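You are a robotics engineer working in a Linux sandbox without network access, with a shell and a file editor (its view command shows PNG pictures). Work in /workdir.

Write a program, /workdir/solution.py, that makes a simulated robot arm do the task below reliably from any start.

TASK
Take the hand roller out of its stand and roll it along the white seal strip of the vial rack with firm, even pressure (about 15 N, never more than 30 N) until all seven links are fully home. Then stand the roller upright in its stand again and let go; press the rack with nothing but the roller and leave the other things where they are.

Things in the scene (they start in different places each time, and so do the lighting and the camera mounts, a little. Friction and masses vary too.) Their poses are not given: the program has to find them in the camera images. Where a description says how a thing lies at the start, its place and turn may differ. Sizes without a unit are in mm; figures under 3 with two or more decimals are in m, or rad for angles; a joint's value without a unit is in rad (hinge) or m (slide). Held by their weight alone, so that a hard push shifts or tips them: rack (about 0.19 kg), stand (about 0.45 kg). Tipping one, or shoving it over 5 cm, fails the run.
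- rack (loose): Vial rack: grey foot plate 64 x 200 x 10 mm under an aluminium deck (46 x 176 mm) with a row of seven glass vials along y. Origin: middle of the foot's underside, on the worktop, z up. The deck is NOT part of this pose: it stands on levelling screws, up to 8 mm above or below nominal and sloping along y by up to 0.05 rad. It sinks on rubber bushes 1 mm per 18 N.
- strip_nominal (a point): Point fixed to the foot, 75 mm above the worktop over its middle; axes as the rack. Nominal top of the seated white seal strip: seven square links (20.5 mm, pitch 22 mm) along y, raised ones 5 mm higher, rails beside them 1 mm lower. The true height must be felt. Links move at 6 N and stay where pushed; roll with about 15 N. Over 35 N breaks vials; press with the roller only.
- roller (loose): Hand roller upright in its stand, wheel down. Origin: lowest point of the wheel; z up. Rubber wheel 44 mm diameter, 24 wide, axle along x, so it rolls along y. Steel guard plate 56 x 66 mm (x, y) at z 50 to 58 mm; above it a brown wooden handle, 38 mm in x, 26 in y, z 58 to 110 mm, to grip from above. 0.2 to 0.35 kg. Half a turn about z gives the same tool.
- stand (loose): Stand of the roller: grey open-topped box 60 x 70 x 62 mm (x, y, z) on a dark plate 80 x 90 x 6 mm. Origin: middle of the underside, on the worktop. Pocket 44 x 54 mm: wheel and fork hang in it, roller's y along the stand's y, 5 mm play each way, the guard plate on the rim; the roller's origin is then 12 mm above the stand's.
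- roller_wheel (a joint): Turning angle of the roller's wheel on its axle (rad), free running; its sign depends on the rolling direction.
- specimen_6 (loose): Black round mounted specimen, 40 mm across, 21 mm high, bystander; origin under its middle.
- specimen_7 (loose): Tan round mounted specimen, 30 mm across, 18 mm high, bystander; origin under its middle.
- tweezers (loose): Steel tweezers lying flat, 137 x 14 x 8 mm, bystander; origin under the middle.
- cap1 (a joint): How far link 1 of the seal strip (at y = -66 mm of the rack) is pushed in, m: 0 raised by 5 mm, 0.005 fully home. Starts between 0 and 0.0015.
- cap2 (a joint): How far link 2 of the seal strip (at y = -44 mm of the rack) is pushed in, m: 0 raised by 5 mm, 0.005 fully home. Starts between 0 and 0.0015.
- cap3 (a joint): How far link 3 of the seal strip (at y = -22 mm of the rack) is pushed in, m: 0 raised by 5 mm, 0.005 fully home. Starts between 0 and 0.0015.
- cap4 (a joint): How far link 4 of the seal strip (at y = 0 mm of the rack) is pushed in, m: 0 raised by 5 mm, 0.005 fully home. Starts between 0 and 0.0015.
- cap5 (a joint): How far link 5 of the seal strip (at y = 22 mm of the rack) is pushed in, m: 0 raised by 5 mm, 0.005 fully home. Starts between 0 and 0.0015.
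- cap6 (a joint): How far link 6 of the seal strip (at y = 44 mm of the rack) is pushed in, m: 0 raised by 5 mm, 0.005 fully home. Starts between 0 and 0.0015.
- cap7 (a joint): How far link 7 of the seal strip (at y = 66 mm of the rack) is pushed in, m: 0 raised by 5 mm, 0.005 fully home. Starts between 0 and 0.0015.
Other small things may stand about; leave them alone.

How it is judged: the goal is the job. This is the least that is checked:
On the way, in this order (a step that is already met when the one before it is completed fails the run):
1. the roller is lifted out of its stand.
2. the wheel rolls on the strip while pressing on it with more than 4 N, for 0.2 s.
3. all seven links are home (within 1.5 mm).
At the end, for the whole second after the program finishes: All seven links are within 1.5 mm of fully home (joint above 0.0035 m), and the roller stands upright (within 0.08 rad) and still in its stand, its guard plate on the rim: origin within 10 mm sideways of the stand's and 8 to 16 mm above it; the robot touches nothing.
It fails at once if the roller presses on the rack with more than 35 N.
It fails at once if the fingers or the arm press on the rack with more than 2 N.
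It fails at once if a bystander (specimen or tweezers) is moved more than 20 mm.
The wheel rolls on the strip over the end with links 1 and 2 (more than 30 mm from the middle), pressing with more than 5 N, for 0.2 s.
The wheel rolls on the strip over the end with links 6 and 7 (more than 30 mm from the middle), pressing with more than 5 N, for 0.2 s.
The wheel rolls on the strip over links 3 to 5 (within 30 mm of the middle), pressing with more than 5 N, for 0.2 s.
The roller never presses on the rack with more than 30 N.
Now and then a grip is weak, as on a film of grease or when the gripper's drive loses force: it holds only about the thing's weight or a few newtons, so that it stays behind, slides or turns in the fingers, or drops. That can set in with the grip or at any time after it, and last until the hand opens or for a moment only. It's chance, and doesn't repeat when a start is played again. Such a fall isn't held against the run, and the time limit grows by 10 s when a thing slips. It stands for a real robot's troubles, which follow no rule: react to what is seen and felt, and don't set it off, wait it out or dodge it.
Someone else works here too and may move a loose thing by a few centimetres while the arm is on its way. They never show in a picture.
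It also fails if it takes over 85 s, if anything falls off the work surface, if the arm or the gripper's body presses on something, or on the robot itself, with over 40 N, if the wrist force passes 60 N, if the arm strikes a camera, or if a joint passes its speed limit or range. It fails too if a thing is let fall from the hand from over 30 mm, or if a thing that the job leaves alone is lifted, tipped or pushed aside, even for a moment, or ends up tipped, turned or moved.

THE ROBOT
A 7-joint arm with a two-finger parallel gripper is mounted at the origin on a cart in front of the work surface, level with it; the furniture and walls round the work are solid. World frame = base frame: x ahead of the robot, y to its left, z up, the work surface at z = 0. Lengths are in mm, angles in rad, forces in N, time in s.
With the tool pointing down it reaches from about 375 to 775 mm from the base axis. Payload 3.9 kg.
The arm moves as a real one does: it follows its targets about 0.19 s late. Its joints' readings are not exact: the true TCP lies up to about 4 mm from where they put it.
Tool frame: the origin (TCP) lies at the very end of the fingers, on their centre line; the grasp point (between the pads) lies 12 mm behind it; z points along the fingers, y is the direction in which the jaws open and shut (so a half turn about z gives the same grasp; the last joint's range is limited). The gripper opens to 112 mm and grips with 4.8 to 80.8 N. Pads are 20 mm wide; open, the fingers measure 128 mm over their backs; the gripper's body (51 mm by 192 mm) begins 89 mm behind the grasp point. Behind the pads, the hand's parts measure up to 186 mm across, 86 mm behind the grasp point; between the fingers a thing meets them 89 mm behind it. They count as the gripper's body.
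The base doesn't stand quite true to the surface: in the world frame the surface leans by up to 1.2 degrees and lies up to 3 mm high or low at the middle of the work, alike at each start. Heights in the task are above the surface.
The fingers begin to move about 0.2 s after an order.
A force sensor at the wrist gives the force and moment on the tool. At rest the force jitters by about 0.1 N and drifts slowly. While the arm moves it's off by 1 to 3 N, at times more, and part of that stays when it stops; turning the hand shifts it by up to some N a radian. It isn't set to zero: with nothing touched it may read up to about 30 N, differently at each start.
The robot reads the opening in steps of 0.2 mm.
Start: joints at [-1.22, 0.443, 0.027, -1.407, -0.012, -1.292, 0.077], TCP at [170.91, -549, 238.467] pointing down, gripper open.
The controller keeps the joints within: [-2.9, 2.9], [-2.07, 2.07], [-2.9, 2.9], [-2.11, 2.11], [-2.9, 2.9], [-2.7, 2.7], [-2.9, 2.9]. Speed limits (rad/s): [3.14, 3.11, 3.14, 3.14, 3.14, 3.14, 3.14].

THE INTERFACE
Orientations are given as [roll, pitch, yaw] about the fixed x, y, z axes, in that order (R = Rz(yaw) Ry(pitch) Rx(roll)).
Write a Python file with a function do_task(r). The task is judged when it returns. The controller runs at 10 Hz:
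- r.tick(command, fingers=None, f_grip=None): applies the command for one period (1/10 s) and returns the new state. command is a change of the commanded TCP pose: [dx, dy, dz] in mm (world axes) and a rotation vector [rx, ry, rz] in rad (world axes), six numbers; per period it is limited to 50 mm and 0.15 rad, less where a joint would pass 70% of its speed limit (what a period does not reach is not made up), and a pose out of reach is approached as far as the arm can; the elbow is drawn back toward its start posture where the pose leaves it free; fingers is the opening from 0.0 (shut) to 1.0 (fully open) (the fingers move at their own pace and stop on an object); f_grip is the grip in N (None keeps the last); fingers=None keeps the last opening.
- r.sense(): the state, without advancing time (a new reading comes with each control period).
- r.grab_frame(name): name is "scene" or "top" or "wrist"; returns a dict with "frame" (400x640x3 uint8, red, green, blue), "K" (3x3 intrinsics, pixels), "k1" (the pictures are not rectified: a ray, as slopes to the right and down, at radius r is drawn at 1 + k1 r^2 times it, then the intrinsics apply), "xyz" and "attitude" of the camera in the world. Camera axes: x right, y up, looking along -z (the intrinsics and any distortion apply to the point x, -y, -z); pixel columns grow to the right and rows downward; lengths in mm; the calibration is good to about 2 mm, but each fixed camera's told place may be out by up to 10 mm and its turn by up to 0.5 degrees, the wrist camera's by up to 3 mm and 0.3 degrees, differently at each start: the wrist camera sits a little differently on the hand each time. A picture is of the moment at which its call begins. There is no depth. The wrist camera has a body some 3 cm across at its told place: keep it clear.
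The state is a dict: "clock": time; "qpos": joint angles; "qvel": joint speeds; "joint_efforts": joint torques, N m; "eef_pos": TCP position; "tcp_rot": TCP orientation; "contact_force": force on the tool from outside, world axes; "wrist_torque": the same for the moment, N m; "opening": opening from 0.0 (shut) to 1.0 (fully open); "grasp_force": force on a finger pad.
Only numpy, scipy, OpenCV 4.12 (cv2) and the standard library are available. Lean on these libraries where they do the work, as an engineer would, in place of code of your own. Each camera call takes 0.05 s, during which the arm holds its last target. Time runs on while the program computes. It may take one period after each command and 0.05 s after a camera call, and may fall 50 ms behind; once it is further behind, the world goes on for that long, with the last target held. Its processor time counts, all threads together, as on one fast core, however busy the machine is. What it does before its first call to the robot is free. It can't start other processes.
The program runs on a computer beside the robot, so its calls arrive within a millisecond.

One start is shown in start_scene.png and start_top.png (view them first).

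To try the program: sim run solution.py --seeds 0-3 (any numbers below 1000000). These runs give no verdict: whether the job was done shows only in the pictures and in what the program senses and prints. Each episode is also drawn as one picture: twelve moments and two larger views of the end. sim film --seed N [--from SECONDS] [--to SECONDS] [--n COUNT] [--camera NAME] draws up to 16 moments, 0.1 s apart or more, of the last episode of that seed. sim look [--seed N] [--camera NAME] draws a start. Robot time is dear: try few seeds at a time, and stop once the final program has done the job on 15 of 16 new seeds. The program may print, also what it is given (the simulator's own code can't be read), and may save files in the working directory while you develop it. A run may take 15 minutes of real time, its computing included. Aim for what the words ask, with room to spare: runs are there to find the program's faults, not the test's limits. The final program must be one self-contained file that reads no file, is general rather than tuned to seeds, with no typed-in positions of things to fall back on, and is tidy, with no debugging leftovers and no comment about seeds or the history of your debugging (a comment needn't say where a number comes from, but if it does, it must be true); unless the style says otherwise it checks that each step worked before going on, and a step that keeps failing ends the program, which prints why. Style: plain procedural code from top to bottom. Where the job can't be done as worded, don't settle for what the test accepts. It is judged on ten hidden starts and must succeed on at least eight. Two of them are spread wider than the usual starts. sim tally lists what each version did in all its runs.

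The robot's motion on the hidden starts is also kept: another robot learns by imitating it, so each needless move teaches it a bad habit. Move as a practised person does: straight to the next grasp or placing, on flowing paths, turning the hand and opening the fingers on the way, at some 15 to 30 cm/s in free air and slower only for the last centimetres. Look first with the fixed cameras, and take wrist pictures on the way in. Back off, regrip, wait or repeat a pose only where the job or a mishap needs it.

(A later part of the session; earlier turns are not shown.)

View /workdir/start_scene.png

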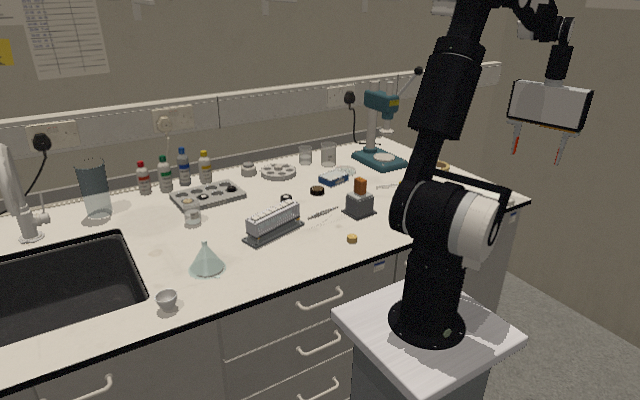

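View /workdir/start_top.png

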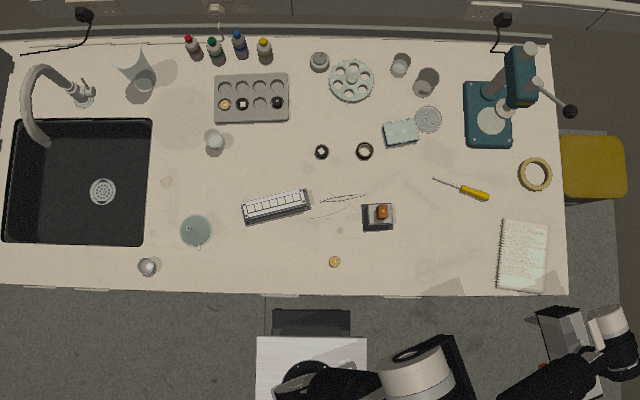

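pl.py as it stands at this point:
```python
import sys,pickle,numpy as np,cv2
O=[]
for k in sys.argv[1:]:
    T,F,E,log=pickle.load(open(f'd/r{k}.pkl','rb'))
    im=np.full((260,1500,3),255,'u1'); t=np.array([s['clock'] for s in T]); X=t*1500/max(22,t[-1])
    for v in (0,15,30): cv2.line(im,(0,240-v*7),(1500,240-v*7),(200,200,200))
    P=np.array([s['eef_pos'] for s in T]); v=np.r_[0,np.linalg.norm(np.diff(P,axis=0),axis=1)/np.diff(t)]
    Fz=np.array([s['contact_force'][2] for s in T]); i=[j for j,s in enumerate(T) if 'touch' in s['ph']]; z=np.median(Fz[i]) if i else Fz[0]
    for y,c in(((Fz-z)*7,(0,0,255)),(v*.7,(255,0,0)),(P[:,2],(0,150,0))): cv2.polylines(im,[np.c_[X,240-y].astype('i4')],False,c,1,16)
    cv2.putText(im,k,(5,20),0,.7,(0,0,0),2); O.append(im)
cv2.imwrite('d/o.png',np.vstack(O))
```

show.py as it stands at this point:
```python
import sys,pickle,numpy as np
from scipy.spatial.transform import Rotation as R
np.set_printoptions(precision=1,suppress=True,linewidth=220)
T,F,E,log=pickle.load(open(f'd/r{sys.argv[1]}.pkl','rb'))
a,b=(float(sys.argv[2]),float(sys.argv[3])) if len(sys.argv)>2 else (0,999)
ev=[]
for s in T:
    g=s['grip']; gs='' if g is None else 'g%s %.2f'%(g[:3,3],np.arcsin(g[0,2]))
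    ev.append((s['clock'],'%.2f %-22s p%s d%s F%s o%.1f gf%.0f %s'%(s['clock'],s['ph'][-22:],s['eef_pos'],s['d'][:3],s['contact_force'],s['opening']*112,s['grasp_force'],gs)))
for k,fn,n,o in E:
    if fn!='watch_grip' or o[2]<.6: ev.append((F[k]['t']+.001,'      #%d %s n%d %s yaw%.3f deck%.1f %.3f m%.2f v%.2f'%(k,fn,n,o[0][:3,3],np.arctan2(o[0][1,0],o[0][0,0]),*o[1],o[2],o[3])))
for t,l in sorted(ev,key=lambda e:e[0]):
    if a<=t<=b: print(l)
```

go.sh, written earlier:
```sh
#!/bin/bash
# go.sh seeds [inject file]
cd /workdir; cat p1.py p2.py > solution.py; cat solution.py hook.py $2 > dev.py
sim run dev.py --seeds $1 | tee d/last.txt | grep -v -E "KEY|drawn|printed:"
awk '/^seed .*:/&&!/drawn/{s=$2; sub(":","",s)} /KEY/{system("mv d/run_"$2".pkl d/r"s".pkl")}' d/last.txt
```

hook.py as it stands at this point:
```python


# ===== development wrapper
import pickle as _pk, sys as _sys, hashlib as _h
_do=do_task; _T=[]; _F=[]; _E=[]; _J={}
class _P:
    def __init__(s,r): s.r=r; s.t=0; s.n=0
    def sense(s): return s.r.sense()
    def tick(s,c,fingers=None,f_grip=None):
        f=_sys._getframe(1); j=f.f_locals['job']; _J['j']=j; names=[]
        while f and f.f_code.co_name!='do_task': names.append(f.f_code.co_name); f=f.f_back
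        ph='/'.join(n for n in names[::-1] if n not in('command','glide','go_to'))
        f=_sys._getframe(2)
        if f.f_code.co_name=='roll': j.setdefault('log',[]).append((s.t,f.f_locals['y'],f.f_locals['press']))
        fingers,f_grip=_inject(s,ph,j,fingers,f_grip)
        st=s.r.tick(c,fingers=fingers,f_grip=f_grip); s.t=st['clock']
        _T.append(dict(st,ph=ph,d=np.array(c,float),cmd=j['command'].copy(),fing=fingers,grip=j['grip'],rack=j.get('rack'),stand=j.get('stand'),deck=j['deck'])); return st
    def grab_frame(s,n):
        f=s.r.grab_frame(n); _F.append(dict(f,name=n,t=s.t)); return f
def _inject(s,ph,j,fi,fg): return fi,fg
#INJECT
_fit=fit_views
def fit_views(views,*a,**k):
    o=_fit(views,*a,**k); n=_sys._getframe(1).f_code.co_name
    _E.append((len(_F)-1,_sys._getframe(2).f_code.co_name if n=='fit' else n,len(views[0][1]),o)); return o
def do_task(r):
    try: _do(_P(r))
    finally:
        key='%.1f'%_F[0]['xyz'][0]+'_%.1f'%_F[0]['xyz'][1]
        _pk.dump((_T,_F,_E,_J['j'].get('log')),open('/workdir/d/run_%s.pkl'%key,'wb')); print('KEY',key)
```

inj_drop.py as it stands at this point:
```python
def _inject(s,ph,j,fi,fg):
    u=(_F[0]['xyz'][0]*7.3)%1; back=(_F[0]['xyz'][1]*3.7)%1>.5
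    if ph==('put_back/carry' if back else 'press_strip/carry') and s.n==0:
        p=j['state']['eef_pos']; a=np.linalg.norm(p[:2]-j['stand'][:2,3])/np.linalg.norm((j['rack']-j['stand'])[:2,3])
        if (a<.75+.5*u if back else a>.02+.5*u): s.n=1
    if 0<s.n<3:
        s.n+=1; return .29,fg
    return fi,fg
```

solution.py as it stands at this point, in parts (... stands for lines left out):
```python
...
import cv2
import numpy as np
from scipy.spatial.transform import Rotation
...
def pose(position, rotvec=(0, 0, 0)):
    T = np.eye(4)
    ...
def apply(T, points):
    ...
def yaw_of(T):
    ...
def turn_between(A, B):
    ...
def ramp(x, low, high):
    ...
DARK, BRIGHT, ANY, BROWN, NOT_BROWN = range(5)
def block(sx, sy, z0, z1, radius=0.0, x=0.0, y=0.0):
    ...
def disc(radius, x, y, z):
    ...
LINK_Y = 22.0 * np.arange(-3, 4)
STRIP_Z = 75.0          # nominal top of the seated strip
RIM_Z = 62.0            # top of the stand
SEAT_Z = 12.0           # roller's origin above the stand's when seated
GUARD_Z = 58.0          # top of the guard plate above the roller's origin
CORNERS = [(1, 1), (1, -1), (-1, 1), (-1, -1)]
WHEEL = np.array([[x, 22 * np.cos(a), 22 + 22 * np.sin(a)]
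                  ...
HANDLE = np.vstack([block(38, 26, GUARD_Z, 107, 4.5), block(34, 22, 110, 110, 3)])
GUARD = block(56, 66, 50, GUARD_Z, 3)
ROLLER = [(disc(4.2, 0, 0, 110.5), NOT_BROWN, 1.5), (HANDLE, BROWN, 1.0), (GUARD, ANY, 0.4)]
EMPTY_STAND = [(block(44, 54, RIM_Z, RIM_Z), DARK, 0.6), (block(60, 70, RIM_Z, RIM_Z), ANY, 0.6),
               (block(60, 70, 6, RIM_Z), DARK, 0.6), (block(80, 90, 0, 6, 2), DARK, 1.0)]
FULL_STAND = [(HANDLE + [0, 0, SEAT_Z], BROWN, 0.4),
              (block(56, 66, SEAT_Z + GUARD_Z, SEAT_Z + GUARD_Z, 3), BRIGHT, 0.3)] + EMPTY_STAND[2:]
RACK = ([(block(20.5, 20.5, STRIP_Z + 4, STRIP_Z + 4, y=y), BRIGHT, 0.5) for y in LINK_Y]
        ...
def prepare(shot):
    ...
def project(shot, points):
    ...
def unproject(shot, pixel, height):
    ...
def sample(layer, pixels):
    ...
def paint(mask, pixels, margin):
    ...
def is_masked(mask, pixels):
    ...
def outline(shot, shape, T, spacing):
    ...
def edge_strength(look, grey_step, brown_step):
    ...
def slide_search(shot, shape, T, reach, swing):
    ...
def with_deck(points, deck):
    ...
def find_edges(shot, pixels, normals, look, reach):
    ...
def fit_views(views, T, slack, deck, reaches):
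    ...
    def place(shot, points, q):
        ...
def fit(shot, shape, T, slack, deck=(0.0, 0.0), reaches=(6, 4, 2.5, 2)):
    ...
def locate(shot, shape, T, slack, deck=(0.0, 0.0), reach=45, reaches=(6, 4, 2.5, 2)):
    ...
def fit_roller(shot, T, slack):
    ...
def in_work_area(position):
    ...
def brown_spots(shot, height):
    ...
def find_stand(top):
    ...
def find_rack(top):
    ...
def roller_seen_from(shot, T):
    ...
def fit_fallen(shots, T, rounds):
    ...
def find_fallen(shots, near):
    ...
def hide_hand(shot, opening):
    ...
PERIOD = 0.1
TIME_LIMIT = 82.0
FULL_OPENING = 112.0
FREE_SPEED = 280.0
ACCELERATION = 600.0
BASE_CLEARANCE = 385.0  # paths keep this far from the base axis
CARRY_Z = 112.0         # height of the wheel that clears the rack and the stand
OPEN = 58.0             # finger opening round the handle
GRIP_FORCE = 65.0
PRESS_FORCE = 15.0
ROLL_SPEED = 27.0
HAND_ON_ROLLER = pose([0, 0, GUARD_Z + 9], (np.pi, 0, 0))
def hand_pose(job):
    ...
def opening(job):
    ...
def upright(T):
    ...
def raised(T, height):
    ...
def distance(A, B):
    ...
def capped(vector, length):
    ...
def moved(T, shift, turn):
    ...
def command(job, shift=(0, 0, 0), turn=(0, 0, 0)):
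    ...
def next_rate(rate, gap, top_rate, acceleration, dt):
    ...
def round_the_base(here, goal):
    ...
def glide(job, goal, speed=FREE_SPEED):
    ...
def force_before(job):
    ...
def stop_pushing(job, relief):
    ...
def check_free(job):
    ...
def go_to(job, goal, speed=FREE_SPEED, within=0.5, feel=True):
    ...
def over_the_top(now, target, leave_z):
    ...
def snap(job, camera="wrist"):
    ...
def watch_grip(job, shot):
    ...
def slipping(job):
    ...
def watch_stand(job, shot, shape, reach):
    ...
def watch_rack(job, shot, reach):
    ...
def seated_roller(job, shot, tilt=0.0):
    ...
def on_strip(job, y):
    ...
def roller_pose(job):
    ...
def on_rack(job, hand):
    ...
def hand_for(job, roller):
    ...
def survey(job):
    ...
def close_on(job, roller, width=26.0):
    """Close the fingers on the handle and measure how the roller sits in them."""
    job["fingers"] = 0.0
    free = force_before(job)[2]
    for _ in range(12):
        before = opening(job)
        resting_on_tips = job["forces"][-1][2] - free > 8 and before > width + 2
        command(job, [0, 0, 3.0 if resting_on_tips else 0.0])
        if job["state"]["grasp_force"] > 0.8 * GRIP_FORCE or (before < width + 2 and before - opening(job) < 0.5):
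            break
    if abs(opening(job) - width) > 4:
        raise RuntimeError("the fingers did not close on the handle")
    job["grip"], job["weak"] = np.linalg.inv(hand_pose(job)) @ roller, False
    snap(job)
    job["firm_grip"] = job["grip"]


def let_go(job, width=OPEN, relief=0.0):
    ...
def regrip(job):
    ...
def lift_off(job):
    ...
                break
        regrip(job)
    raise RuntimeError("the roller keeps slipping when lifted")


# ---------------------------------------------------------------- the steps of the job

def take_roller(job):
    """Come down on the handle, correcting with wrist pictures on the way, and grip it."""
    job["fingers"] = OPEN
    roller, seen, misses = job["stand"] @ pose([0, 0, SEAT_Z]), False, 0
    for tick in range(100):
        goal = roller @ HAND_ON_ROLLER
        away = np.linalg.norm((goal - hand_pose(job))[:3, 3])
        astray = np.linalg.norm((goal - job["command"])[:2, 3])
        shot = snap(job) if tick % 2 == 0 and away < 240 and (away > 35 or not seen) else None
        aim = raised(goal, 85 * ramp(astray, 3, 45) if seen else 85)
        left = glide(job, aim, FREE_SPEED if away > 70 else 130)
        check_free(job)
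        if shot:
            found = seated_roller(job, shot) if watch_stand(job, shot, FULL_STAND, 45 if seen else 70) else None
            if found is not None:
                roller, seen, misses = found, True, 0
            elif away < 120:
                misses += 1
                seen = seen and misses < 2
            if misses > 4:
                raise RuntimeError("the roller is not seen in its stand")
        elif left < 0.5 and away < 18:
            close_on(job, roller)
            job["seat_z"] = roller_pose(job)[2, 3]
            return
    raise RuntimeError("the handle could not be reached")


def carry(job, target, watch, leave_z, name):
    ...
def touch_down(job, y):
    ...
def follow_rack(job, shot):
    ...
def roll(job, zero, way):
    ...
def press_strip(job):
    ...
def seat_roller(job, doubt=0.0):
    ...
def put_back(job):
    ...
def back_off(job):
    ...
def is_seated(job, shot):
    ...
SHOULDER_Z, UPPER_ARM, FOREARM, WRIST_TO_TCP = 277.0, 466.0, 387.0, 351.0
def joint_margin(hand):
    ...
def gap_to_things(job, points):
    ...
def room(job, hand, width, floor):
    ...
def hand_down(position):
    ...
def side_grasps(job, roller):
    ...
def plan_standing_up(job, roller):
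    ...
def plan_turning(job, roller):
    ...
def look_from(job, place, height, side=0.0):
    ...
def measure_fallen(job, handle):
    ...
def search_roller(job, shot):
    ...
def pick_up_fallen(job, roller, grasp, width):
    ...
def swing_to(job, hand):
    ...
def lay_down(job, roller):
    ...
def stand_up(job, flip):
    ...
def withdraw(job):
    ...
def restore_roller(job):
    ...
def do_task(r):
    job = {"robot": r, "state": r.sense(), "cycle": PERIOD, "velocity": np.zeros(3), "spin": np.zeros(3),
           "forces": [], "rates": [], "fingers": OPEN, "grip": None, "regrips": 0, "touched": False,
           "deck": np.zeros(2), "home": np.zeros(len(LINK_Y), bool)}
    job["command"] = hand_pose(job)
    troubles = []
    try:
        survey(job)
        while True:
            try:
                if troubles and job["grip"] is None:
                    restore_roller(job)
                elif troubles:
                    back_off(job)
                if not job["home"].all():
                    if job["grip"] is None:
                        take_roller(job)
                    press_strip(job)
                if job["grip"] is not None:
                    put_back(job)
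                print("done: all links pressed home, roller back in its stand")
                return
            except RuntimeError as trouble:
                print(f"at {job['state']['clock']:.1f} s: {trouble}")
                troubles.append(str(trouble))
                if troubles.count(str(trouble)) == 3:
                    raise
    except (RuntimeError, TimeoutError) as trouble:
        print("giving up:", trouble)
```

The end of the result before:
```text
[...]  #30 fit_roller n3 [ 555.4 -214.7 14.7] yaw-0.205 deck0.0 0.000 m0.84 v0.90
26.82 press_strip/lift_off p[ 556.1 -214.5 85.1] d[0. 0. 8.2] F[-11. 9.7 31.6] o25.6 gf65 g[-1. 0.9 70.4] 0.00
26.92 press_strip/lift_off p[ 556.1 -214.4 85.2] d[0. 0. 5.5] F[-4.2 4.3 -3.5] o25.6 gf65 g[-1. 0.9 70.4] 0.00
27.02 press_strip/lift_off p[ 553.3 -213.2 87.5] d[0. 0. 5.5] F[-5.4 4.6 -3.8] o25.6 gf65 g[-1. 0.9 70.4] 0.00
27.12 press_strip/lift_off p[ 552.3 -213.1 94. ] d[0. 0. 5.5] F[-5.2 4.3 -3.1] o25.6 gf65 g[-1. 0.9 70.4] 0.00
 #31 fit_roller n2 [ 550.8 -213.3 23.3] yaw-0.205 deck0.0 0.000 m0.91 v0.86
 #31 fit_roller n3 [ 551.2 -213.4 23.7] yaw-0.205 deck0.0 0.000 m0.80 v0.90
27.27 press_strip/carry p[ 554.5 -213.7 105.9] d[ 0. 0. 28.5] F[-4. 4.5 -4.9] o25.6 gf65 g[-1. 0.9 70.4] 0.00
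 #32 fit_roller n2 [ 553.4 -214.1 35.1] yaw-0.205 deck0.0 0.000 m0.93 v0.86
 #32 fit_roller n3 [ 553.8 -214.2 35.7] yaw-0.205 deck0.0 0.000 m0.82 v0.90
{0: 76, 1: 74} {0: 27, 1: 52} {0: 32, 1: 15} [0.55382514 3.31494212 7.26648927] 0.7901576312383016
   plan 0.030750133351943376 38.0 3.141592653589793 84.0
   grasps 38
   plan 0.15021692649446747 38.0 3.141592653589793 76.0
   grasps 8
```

```bash
cd /workdir; python3 - <<'E'
def rep(a,b):
    global s
    assert a in s,a
    s=s.replace(a,b)
s=open('p2.py').read()
rep('''    free = force_before(job)[2]
''','''    free, start = force_before(job)[2], opening(job)
''')
rep('''        resting_on_tips = job["forces"][-1][2] - free > 8 and before > width + 2
        command(job, [0, 0, 3.0 if resting_on_tips else 0.0])
''','''        if job["forces"][-1][2] - free > 8 and before > width + 2:
            command(job, [0, 0, 3.0])           # the fingertips have landed on something
        else:
            command(job, [0, 0, 0.5 if before < start - 8 else 0.0])    # stop sinking before the pads bite
''')
open('p2.py','w').write(s)
s=open('hook.py').read()
rep("s.t=st['clock']\n","s.t=st['clock']\n        if getattr(s,'spoof',0): st=dict(st,grasp_force=65.)\n")
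open('hook.py','w').write(s)
E
cat > inj_stay.py <<'E'
_seen=set()
def _inject(s,ph,j,fi,fg):
    if ph in('press_strip/lift_off','put_back/lift_off') and ph not in _seen: _seen.add(ph); s.spoof=1
    if getattr(s,'spoof',0):
        if fi>.25: s.spoof=0
        else: return 26.6/112,fg
    d=np.linalg.norm(j['state']['eef_pos'][:2]-j['stand'][:2,3])
    if ph in('take_roller','put_back/carry') and ph not in _seen and d<70:
        _seen.add(ph); j['stand']=pose([25,-25,0])@j['stand']@pose([0,0,0],(0,0,.12))
    return fi,fg
E
./go.sh 23-25 inj_stay.py; python3 pl.py 23 24 25; python3 - <<'E'
import pickle,glob,numpy as np,solution as S
M=[]
for f in glob.glob('d/r[0-9]*.pkl'):
    top=S.prepare(dict(pickle.load(open(f,'rb'))[1][0])); T=S.find_stand(top)
    m=[S.fit(top,S.FULL_STAND,S.slide_search(top,S.FULL_STAND,T@S.pose([0,0,0],(0,0,a)),10,.2),[10,10,0,0,0,.2],reaches=(2.5,2,2))[2] for a in (0,np.pi/2)]
    M.append((round(m[0],2),round(m[1],2),len(S.brown_spots(top,102))))
print(np.array(sorted(M,key=lambda m:m[0]-m[1])).tolist())
E
```

View /workdir/d/o.png

```text
seed 23: ran (40.56 s, 0.66 s of it while the program computed)
  peaks (forces smoothed over 0.04 s; joint_speed as a share of its limit): {'wrist_N': 34.68, 'joint_speed': 0.25}; upsets: ['rack was moved 27 mm at 7.5 s']
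    at 4.3 s: the grip is weak or slipping, gripping again
    at 16.5 s: the grip is weak or slipping, gripping again
    at 17.7 s: the fingers did not close on the handle
    done: all links pressed home, roller back in its stand
seed 24: ran (26.76 s, 0.11 s of it while the program computed)
  peaks (forces smoothed over 0.04 s; joint_speed as a share of its limit): {'wrist_N': 20.44, 'joint_speed': 0.39}; upsets: ['rack was moved 35 mm at 1.4 s']
    at 5.2 s: the grip is weak or slipping, gripping again
    at 18.2 s: the grip is weak or slipping, gripping again
    done: all links pressed home, roller back in its stand
seed 25: ran (25.29 s, 0.09 s of it while the program computed)
  peaks (forces smoothed over 0.04 s; joint_speed as a share of its limit): {'wrist_N': 17.1, 'joint_speed': 0.21}
    at 3.6 s: the grip is weak or slipping, gripping again
    at 16.8 s: the grip is weak or slipping, gripping again
    done: all links pressed home, roller back in its stand
3 run
[[0.78, 0.72, 1.0], [0.75, 0.69, 1.0], [0.72, 0.65, 1.0], [0.75, 0.67, 1.0], [0.69, 0.56, 1.0], [0.77, 0.64, 1.0], [0.79, 0.65, 1.0], [0.83, 0.67, 1.0], [0.78, 0.62, 1.0], [0.83, 0.66, 1.0], [0.69, 0.52, 1.0], [0.78, 0.61, 1.0], [0.87, 0.69, 1.0], [0.85, 0.66, 1.0], [0.76, 0.56, 1.0], [0.69, 0.47, 1.0], [0.73, 0.51, 1.0], [0.87, 0.64, 1.0], [0.84, 0.6, 1.0], [0.9, 0.64, 1.0], [0.91, 0.64, 1.0], [0.7, 0.42, 1.0], [0.88, 0.6, 1.0], [0.78, 0.49, 1.0], [0.82, 0.52, 1.0], [0.92, 0.56, 1.0]]
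```

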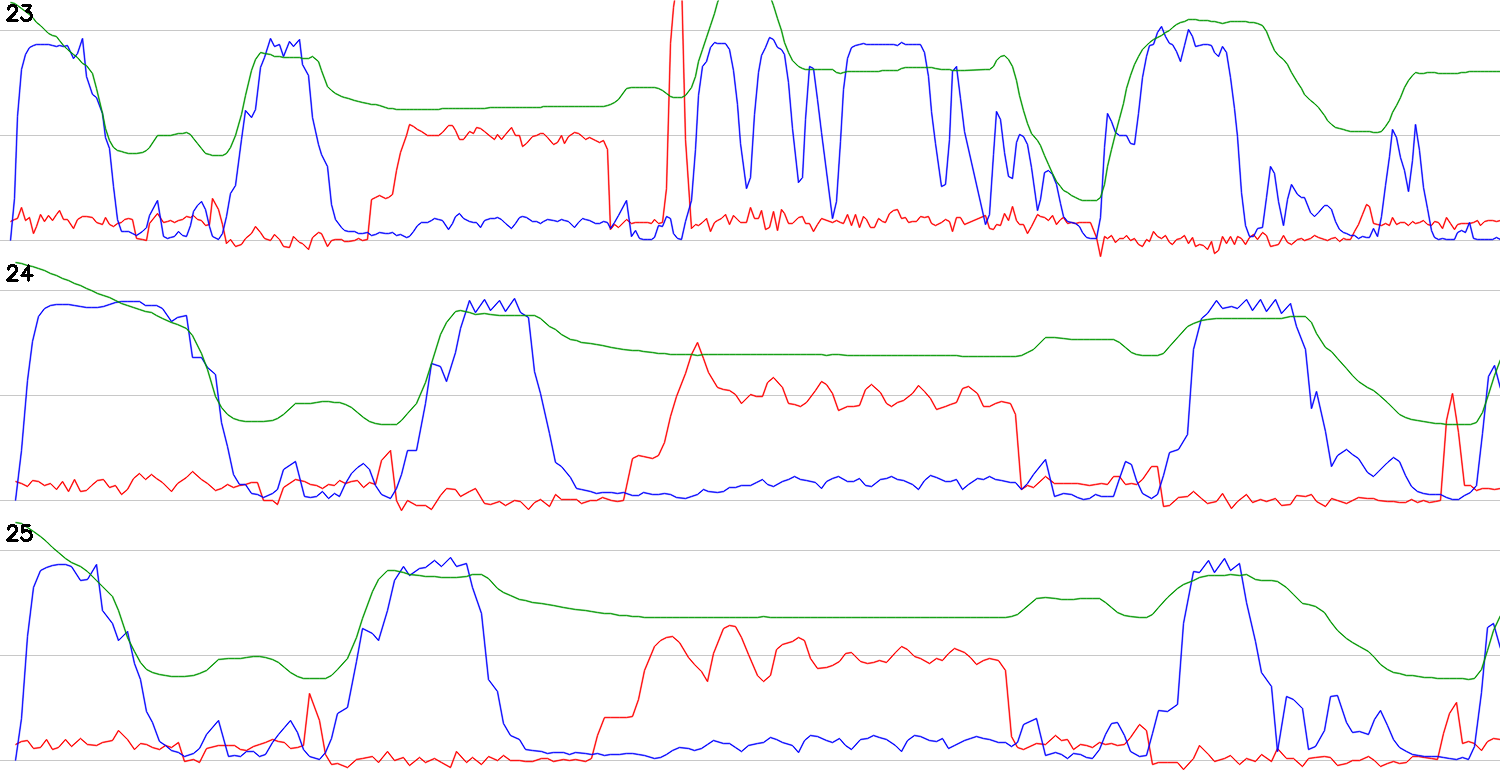

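```bash
cd /workdir && cat p1.py
```

```bash
cd /workdir && cat p2.py
```

```bash
cd /workdir && cat go.sh hook.py inj_stay.py show.py summ.py; python3 show.py 23 15 18.5; sim tally
```

```text
"""Take the hand roller from its stand, roll the rack's seal strip home, put the roller back.

Units are mm, rad, N and s. The pose of a thing is a 4x4 matrix in the world.
"""
import cv2
import numpy as np
from scipy.spatial.transform import Rotation

cv2.setNumThreads(1)


# ---------------------------------------------------------------- geometry

def pose(position, rotvec=(0, 0, 0)):
    T = np.eye(4)
    T[:3, :3] = Rotation.from_rotvec(rotvec).as_matrix()
    T[:3, 3] = position
    return T


def apply(T, points):
    return np.asarray(points, float) @ T[:3, :3].T + T[:3, 3]


def yaw_of(T):
    return np.arctan2(T[1, 0], T[0, 0])


def turn_between(A, B):
    """World rotation vector that takes the attitude of A to that of B."""
    return Rotation.from_matrix(B[:3, :3] @ A[:3, :3].T).as_rotvec()


def ramp(x, low, high):
    return np.clip((x - low) / (high - low), 0.0, 1.0)


# ---------------------------------------------------------------- shapes
# A shape is a list of convex parts, the ones that may hide others first. Each part has corner
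# points, the look of its outline and a weight in the fit (0: it only hides what lies behind).

DARK, BRIGHT, ANY, BROWN, NOT_BROWN = range(5)


def block(sx, sy, z0, z1, radius=0.0, x=0.0, y=0.0):
    """Corner points of an upright block with rounded vertical edges."""
    a = np.radians([q + d for q in (0, 90, 180, 270) for d in (1, 30, 60, 89)])
    px = x + np.sign(np.cos(a)) * (sx / 2 - radius) + radius * np.cos(a)
    py = y + np.sign(np.sin(a)) * (sy / 2 - radius) + radius * np.sin(a)
    return np.unique(np.vstack([np.c_[px, py, np.full(len(a), z)] for z in (z0, z1)]), axis=0)


def disc(radius, x, y, z):
    return block(2 * radius, 2 * radius, z, z, radius, x, y)


LINK_Y = 22.0 * np.arange(-3, 4)
STRIP_Z = 75.0          # nominal top of the seated strip
RIM_Z = 62.0            # top of the stand
SEAT_Z = 12.0           # roller's origin above the stand's when seated
GUARD_Z = 58.0          # top of the guard plate above the roller's origin
CORNERS = [(1, 1), (1, -1), (-1, 1), (-1, -1)]

WHEEL = np.array([[x, 22 * np.cos(a), 22 + 22 * np.sin(a)]
                  for x in (-12, 12) for a in np.arange(24) * np.pi / 12])
HANDLE = np.vstack([block(38, 26, GUARD_Z, 107, 4.5), block(34, 22, 110, 110, 3)])
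GUARD = block(56, 66, 50, GUARD_Z, 3)
ROLLER = [(disc(4.2, 0, 0, 110.5), NOT_BROWN, 1.5), (HANDLE, BROWN, 1.0), (GUARD, ANY, 0.4)]
EMPTY_STAND = [(block(44, 54, RIM_Z, RIM_Z), DARK, 0.6), (block(60, 70, RIM_Z, RIM_Z), ANY, 0.6),
               (block(60, 70, 6, RIM_Z), DARK, 0.6), (block(80, 90, 0, 6, 2), DARK, 1.0)]
FULL_STAND = [(HANDLE + [0, 0, SEAT_Z], BROWN, 0.4),
              (block(56, 66, SEAT_Z + GUARD_Z, SEAT_Z + GUARD_Z, 3), BRIGHT, 0.3)] + EMPTY_STAND[2:]
RACK = ([(block(20.5, 20.5, STRIP_Z + 4, STRIP_Z + 4, y=y), BRIGHT, 0.5) for y in LINK_Y]
        + [(disc(3, 16.5 * i, 83.5 * j, STRIP_Z - 1), DARK, 2.0) for i, j in CORNERS]
        + [(block(46, 176, STRIP_Z - 1, STRIP_Z - 1), ANY, 0.6), (block(46, 176, 20, STRIP_Z - 1), ANY, 0.0)]
        + [(disc(3.2, 25.5 * i, 93.5 * j, 10.5), DARK, 1.0) for i, j in CORNERS]
        + [(block(64, 200, 0, 10, 3), DARK, 1.0)])


# ---------------------------------------------------------------- pictures

def prepare(shot):
    """Add to a camera shot its pose and two layers: brightness, and likeness to the brown handle."""
    shot["R"] = Rotation.from_euler("xyz", shot["attitude"]).as_matrix() * [1, -1, -1]
    shot["xyz"], shot["K"] = np.asarray(shot["xyz"], float), np.asarray(shot["K"], float)
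    red, green, blue = cv2.split(cv2.GaussianBlur(shot["frame"].astype(np.float32), (3, 3), 0.6))
    chroma = np.maximum(red - blue, 1.0)
    hue = (green - blue) / chroma
    shot["brown"] = (ramp(chroma / (red + 5), 0.22, 0.5) * ramp(hue, 0.19, 0.29) * ramp(-hue, -0.62, -0.5))
    shot["grey"] = (red + green + blue) / 3 + 8
    shot["hidden"] = np.zeros(red.shape, np.uint8)
    return shot


def project(shot, points):
    c = (points - shot["xyz"]) @ shot["R"]
    slope = c[..., :2] / np.maximum(c[..., 2:], 20.0)
    r2 = np.minimum((slope ** 2).sum(-1, keepdims=True), 2.0)
    return slope * (1 + shot["k1"] * r2) * np.diag(shot["K"])[:2] + shot["K"][:2, 2]


def unproject(shot, pixel, height):
    drawn = (np.asarray(pixel) - shot["K"][:2, 2]) / np.diag(shot["K"])[:2]
    slope = drawn
    for _ in range(8):
        slope = drawn / (1 + shot["k1"] * slope @ slope)
    ray = shot["R"] @ np.r_[slope, 1]
    return shot["xyz"] + ray * (height - shot["xyz"][2]) / ray[2]


def sample(layer, pixels):
    return cv2.remap(layer, pixels.astype(np.float32), None, cv2.INTER_LINEAR, borderMode=cv2.BORDER_REPLICATE)


def paint(mask, pixels, margin):
    hull = cv2.convexHull(np.round(pixels).astype(np.int32))
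    cv2.fillConvexPoly(mask, hull, 1)
    cv2.polylines(mask, [hull], True, 1, 2 * margin + 1)


def is_masked(mask, pixels):
    u, v = np.round(pixels[..., 0]).astype(int), np.round(pixels[..., 1]).astype(int)
    h, w = mask.shape
    return (u < 3) | (v < 3) | (u > w - 4) | (v > h - 4) | (mask[v.clip(0, h - 1), u.clip(0, w - 1)] > 0)


def outline(shot, shape, T, spacing):
    """Points of the shape's visible outlines: place on the thing, outward normal in the picture, look, weight."""
    covered = np.zeros_like(shot["hidden"])
    rows = []
    for corners, look, weight in shape:
        pixels = project(shot, apply(T, corners))
        ring = cv2.convexHull(pixels.astype(np.float32), returnPoints=False)[:, 0]
        ring = np.r_[ring, ring[0]]
        sides = np.diff(pixels[ring], axis=0)
        lengths = np.linalg.norm(sides, axis=1) + 1e-6
        run = np.r_[0, np.cumsum(lengths)]
        count = max(8, int(run[-1] / spacing))
        at = (np.arange(count) + 0.5) * run[-1] / count
        k = np.searchsorted(run, at) - 1
        share = ((at - run[k]) / lengths[k])[:, None]
        points = corners[ring[k]] * (1 - share) + corners[ring[k + 1]] * share
        normals = sides[k, ::-1] * [1, -1] / lengths[k, None]
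        free = ~is_masked(covered, project(shot, apply(T, points)))
        if weight:
            rows.append(np.c_[points, normals, np.full(count, look), np.full(count, weight)][free])
        if look != BRIGHT:
            paint(covered, pixels, 1)
    rows = np.vstack(rows)
    return rows[:, :3], rows[:, 3:5], rows[:, 5].astype(int), rows[:, 6]


def edge_strength(look, grey_step, brown_step):
    """How well outward steps (per pixel) in relative brightness and in brownness suit each point's look."""
    look = look[:, None]
    grey = np.where(look == ANY, 0.7 * np.abs(grey_step), np.where(look == DARK, grey_step, -grey_step))
    return np.where(look >= BROWN, 0.4 * np.where(look == BROWN, -brown_step, brown_step), grey)


def slide_search(shot, shape, T, reach, swing):
    """Best match of the outlines among level shifts (up to reach) and small turns (up to swing) of the pose T."""
    if "steps" not in shot:
        layers = [cv2.GaussianBlur(layer, (5, 5), 1.0) for layer in (np.log(shot["grey"]), shot["brown"])]
        shot["steps"] = cv2.merge([cv2.Sobel(layer, cv2.CV_32F, dx, 1 - dx, scale=1 / 8)
                                   for layer in layers for dx in (1, 0)])
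        shot["steps"][shot["hidden"] > 0] = 0
    cell = 2.5
    points, normals, look, weight = outline(shot, shape, T, 3.0)
    if len(points) < 20:
        return T
    picks = np.searchsorted(np.cumsum(weight), (np.arange(110) + 0.5) / 110 * weight.sum())
    world, normals, look = apply(T, points[picks]), normals[picks].astype(np.float32), look[picks]
    arms = (world - T[:3, 3])[:, :2]
    longest = np.linalg.norm(arms, axis=1).max()
    inner, rim = int(reach / cell), int(swing * longest / cell) + 2
    axis = np.arange(-inner - rim, inner + rim + 1, dtype=np.float32) * np.float32(cell)
    shifts = np.stack(np.meshgrid(axis, axis, indexing="ij"), -1).reshape(-1, 2)
    pixels = project(shot, world)
    per_mm = np.stack([project(shot, world + d) - pixels for d in np.eye(3)[:2]], 1).astype(np.float32)
    steps = sample(shot["steps"], pixels[:, None].astype(np.float32) + shifts @ per_mm)
    nu, nv = normals.T[:, :, None]
    strength = edge_strength(look, steps[..., 0] * nu + steps[..., 1] * nv, steps[..., 2] * nu + steps[..., 3] * nv)
    table = np.clip(strength, 0, 0.08).reshape(len(picks), len(axis), len(axis))
    windows = np.lib.stride_tricks.sliding_window_view(table, (2 * inner + 1,) * 2, axis=(1, 2))
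    turns = np.linspace(-swing, swing, 2 * rim + 1)
    scores = []
    for turn in turns:
        moved = np.round((arms @ [[np.cos(turn), np.sin(turn)], [-np.sin(turn), np.cos(turn)]] - arms) / cell)
        scores.append(windows[(np.arange(len(picks)), *(rim + moved.astype(int)).T)].sum(0))
    k, i, j = np.unravel_index(np.argmax(scores), np.shape(scores))
    return pose(T[:3, 3] + [(i - inner) * cell, (j - inner) * cell, 0], (0, 0, turns[k])) @ pose(-T[:3, 3]) @ T


def with_deck(points, deck):
    """Rack points with the deck raised by deck[0] and sloped by deck[1]."""
    return points + np.outer((points[:, 2] > 15) * (deck[0] + deck[1] * points[:, 1]), [0, 0, 1])


def find_edges(shot, pixels, normals, look, reach):
    """For each outline point, how far along its normal the fitting edge lies (pixels), and how clear it is (0 to 1)."""
    along = np.arange(-reach - 0.5, reach + 0.51, 0.5)
    lines = pixels[:, None] + normals[:, None] * along[:, None]
    grey, brown = sample(shot["grey"], lines), sample(shot["brown"], lines)
    strength = edge_strength(look, (grey[:, 2:] - grey[:, :-2]) / grey.mean(1, keepdims=True),
                             brown[:, 2:] - brown[:, :-2])
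    along = along[1:-1]
    peak = (strength[:, 1:-1] >= strength[:, :-2]) & (strength[:, 1:-1] >= strength[:, 2:])
    merit = peak * np.sqrt(strength[:, 1:-1].clip(0)) / (1 + (along[1:-1] / reach) ** 2)
    rows, k = np.arange(len(pixels)), merit.argmax(1) + 1
    before, top, after = (strength[rows, k + i] for i in (-1, 0, 1))
    between = np.clip(0.25 * (after - before) / np.maximum(2 * top - before - after, 1e-6), -0.25, 0.25)
    return along[k] + between, ramp(top, 0.012, 0.05) * (merit.max(1) > 0)


def fit_views(views, T, slack, deck, reaches):
    """Pull a thing's outlines onto the edges in one or more pictures, given as (shot, shape).

    slack is how far the guess T may be off: shift along and turn about the thing's own axes, then the
    deck's height and slope. Returns the pose, the deck, the share of the outline that was found where
    it should be, and the share of it that is in view.
    """
    slack = np.r_[slack, 0, 0][:8]
    free = np.flatnonzero(slack)
    outlines, whole = [], 0.0
    for shot, shape in views:
        columns = outline(shot, [(with_deck(c, deck), *rest) for c, *rest in shape], T, 4.0)
        seen = ~is_masked(shot["hidden"], project(shot, apply(T, columns[0])))
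        whole += columns[3].sum()
        if seen.sum() >= 15:
            outlines.append((shot, *(column[seen] for column in columns)))
    if not outlines:
        return T, deck, 0.0, 0.0

    def place(shot, points, q):
        return project(shot, apply(T @ pose(q[:3], q[3:6]), with_deck(points, q[6:])))

    q = np.zeros(8)
    for reach in reaches:
        rows = []
        for shot, points, normals, look, weight in outlines:
            pixels = place(shot, points, q)
            slopes = [((place(shot, points, q + 1e-3 * slack * np.eye(8)[i]) - pixels) * normals).sum(1) * 1e3
                      for i in free]
            rows.append(np.column_stack([weight, *find_edges(shot, pixels, normals, look, reach), *slopes]))
        rows = np.vstack(rows)
        (weight, offset, found), J = rows[:, :3].T, rows[:, 3:]
        change = np.zeros(len(free))
        for _ in range(5):
            w = 0.5 * weight * found / (1 + ((offset - J @ change) / (0.25 * reach)) ** 2)
            change = np.linalg.solve(J.T @ (w[:, None] * J) + np.eye(len(free)),
                                     J.T @ (w * offset) - q[free] / slack[free])
        q[free] += change * slack[free]
    match = (weight * found)[np.abs(offset - J @ change) < 1.0].sum() / weight.sum()
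    return T @ pose(q[:3], q[3:6]), np.add(deck, q[6:]), match, weight.sum() / whole


def fit(shot, shape, T, slack, deck=(0.0, 0.0), reaches=(6, 4, 2.5, 2)):
    return fit_views([(shot, shape)], T, slack, deck, reaches)


def locate(shot, shape, T, slack, deck=(0.0, 0.0), reach=45, reaches=(6, 4, 2.5, 2)):
    """Like fit, for a thing that may have been shifted by up to reach since it was last seen."""
    stayed = fit(shot, shape, T, slack, deck, reaches)
    guess = slide_search(shot, [(with_deck(c, deck), *rest) for c, *rest in shape], T, reach, 0.25)
    if np.linalg.norm(guess[:2, 3] - stayed[0][:2, 3]) < 3 and abs(turn_between(guess, stayed[0])[2]) < 0.03:
        return stayed
    moved = fit(shot, shape, guess, slack, deck, reaches)
    return moved if moved[2] > stayed[2] + 0.04 and moved[3] > 0.4 else stayed


def fit_roller(shot, T, slack):
    """Pose of the roller, led by the handle's colour and finished with the guard, and the handle's match."""
    T, _, match, _ = fit(shot, ROLLER[:2], T, slack, reaches=(16, 10, 5, 2.5))
    return fit(shot, ROLLER, T, np.divide(slack, 2), reaches=(2, 2))[0], match


def in_work_area(position):
    return position[0] > 250 and 300 < np.hypot(*position[:2]) < 850


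def brown_spots(shot, height):
    """World places, at the given height, of the brown patches of about the handle's size."""
    patches = (shot["brown"] > 0.5) & (shot["hidden"] == 0)
    _, _, stats, centres = cv2.connectedComponentsWithStats(patches.astype(np.uint8))
    spots = []
    for area, centre in zip(stats[1:, cv2.CC_STAT_AREA], centres[1:]):
        if area > 15:
            place = unproject(shot, centre, height)
            scale = np.linalg.norm(place - shot["xyz"]) / shot["K"][0, 0]
            if 400 < area * scale ** 2 < 4000 and in_work_area(place):
                spots.append(place)
    return spots


def find_stand(top):
    """Pose of the stand with the roller in it from the top camera, or None."""
    best = (0.45, None)
    for spot in brown_spots(top, SEAT_Z + 90):
        for yaw in np.arange(-2, 3) * np.pi / 5:
            T = slide_search(top, FULL_STAND, pose([*spot[:2], 0], (0, 0, yaw)), 10, 0.32)
            T, _, match, _ = fit(top, FULL_STAND, T, [10, 10, 0, 0, 0, 0.2], reaches=(2.5, 2, 2))
            if match > best[0]:
                best = (match, T)
    return best[1]


def find_rack(top):
    """Pose of the rack from the top camera, by the ladder of dark gaps round its links, or None."""
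    cell = 3.0
    xs, ys = np.arange(220, 860, cell), np.arange(-570, 570, cell)
    plan = sample(np.log(top["grey"]), project(top, np.stack(np.meshgrid(xs, ys, [STRIP_Z + 4], indexing="ij"), -1)[:, :, 0]))
    gaps = np.minimum(cv2.morphologyEx(plan, cv2.MORPH_BLACKHAT, np.ones((5, 5), np.uint8)), 0.15)
    u, v = np.meshgrid(*[np.arange(-27, 28) * cell] * 2, indexing="ij")
    candidates = []
    for yaw in np.arange(-np.pi / 2, np.pi / 2, 0.12):
        x, y = u * np.cos(yaw) + v * np.sin(yaw), v * np.cos(yaw) - u * np.sin(yaw)
        to_gap = np.minimum(np.abs(np.abs(x) - 11), np.abs(y % 22 - 11))
        inside = (np.abs(x) < 14) & (np.abs(y) < 79)
        ladder = np.exp(-(to_gap / 2.5) ** 2)
        response = cv2.filter2D(gaps, -1, (inside * (ladder - ladder[inside].mean())).astype(np.float32))
        _, score, _, (j, i) = cv2.minMaxLoc(response)
        candidates.append((score, xs[i], ys[j], yaw))
    best = (0.4, None)
    for _, x, y, yaw in sorted(candidates, reverse=True)[:2]:
        T, _, match, _ = locate(top, RACK, pose([x, y, 0], (0, 0, yaw)), [10, 10, 0, 0, 0, 0.1],
                                reach=28, reaches=(2.5, 2, 2))
        if match > best[0] and in_work_area(T[:3, 3]):
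            best = (match, T)
    return best[1]


def roller_seen_from(shot, T):
    """The roller's parts in the order in which they hide each other from this camera."""
    parts = [(HANDLE, BROWN, 1.0), (GUARD, ANY, 0.6), (WHEEL, DARK, 1.0)]
    height = apply(np.linalg.inv(T), shot["xyz"])[2]
    return parts if height > 50 else parts[::-1]


def fit_fallen(shots, T, rounds):
    """Refine a fallen roller's pose, turning it about its middle. Returns it and its match."""
    middle = np.array([0, 0, 60.0])
    for reaches in rounds:
        views = [(shot, [(corners - middle, *rest) for corners, *rest in roller_seen_from(shot, T)]) for shot in shots]
        T, _, match, _ = fit_views(views, T @ pose(middle), [5, 5, 5, 0.1, 0.1, 0.1], (0.0, 0.0), reaches)
        T = T @ pose(-middle)
    return T, match


def find_fallen(shots, near):
    """Pose of the roller lying with its handle near the given point of the worktop, or None.

    It rests on one of the guard's edges, tipped toward either the wheel or the handle.
    """
    guesses = []
    for tip in ((0, 1.3, 0), (0, 1.75, 0), (1.25, 0, 0), (1.93, 0, 0)):
        attitude = pose([0, 0, 0], tip)
        handle = apply(attitude, [0, 0, 84])
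        height = near[2] + handle[2] - apply(attitude, GUARD)[:, 2].min()
        spots = [(shot, spot) for shot in shots for spot in brown_spots(shot, height)
                 if np.linalg.norm((spot - near)[:2]) < 60]
        for shot, spot in spots[:1]:
            for yaw in np.arange(16) * np.pi / 8:
                guesses.append(fit_fallen([shot], pose(spot, (0, 0, yaw)) @ pose(-handle) @ attitude, [(12, 7, 4)]))
    guesses.sort(key=lambda guess: -guess[1])
    refined = [fit_fallen(shots, T, [(12, 8), (8, 4), (4, 2.5), (2, 2)]) for T, _ in guesses[:8]]
    T, match = max(refined, key=lambda guess: guess[1], default=(None, 0.0))
    return T if match > 0.42 else None


def hide_hand(shot, opening):
    """Mark where the fingers cover the wrist picture."""
    for side in (-1, 1):
        for part in (((8, 0, 0), (8, 7, 0), (11, 0, -38), (11, 13, -38)),
                     ((11, 0, -38), (11, 19, -38), (13, 0, -85), (13, 22, -85)),
                     ((14, 0, -85), (14, 48, -85), (14, 0, -100), (14, 48, -100))):
            corners = [(i * x, side * (opening / 2 + y), z) for x, y, z in part for i in (-1, 1)]
            paint(shot["hidden"], project(shot, apply(shot["hand"], corners)), 5)
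```

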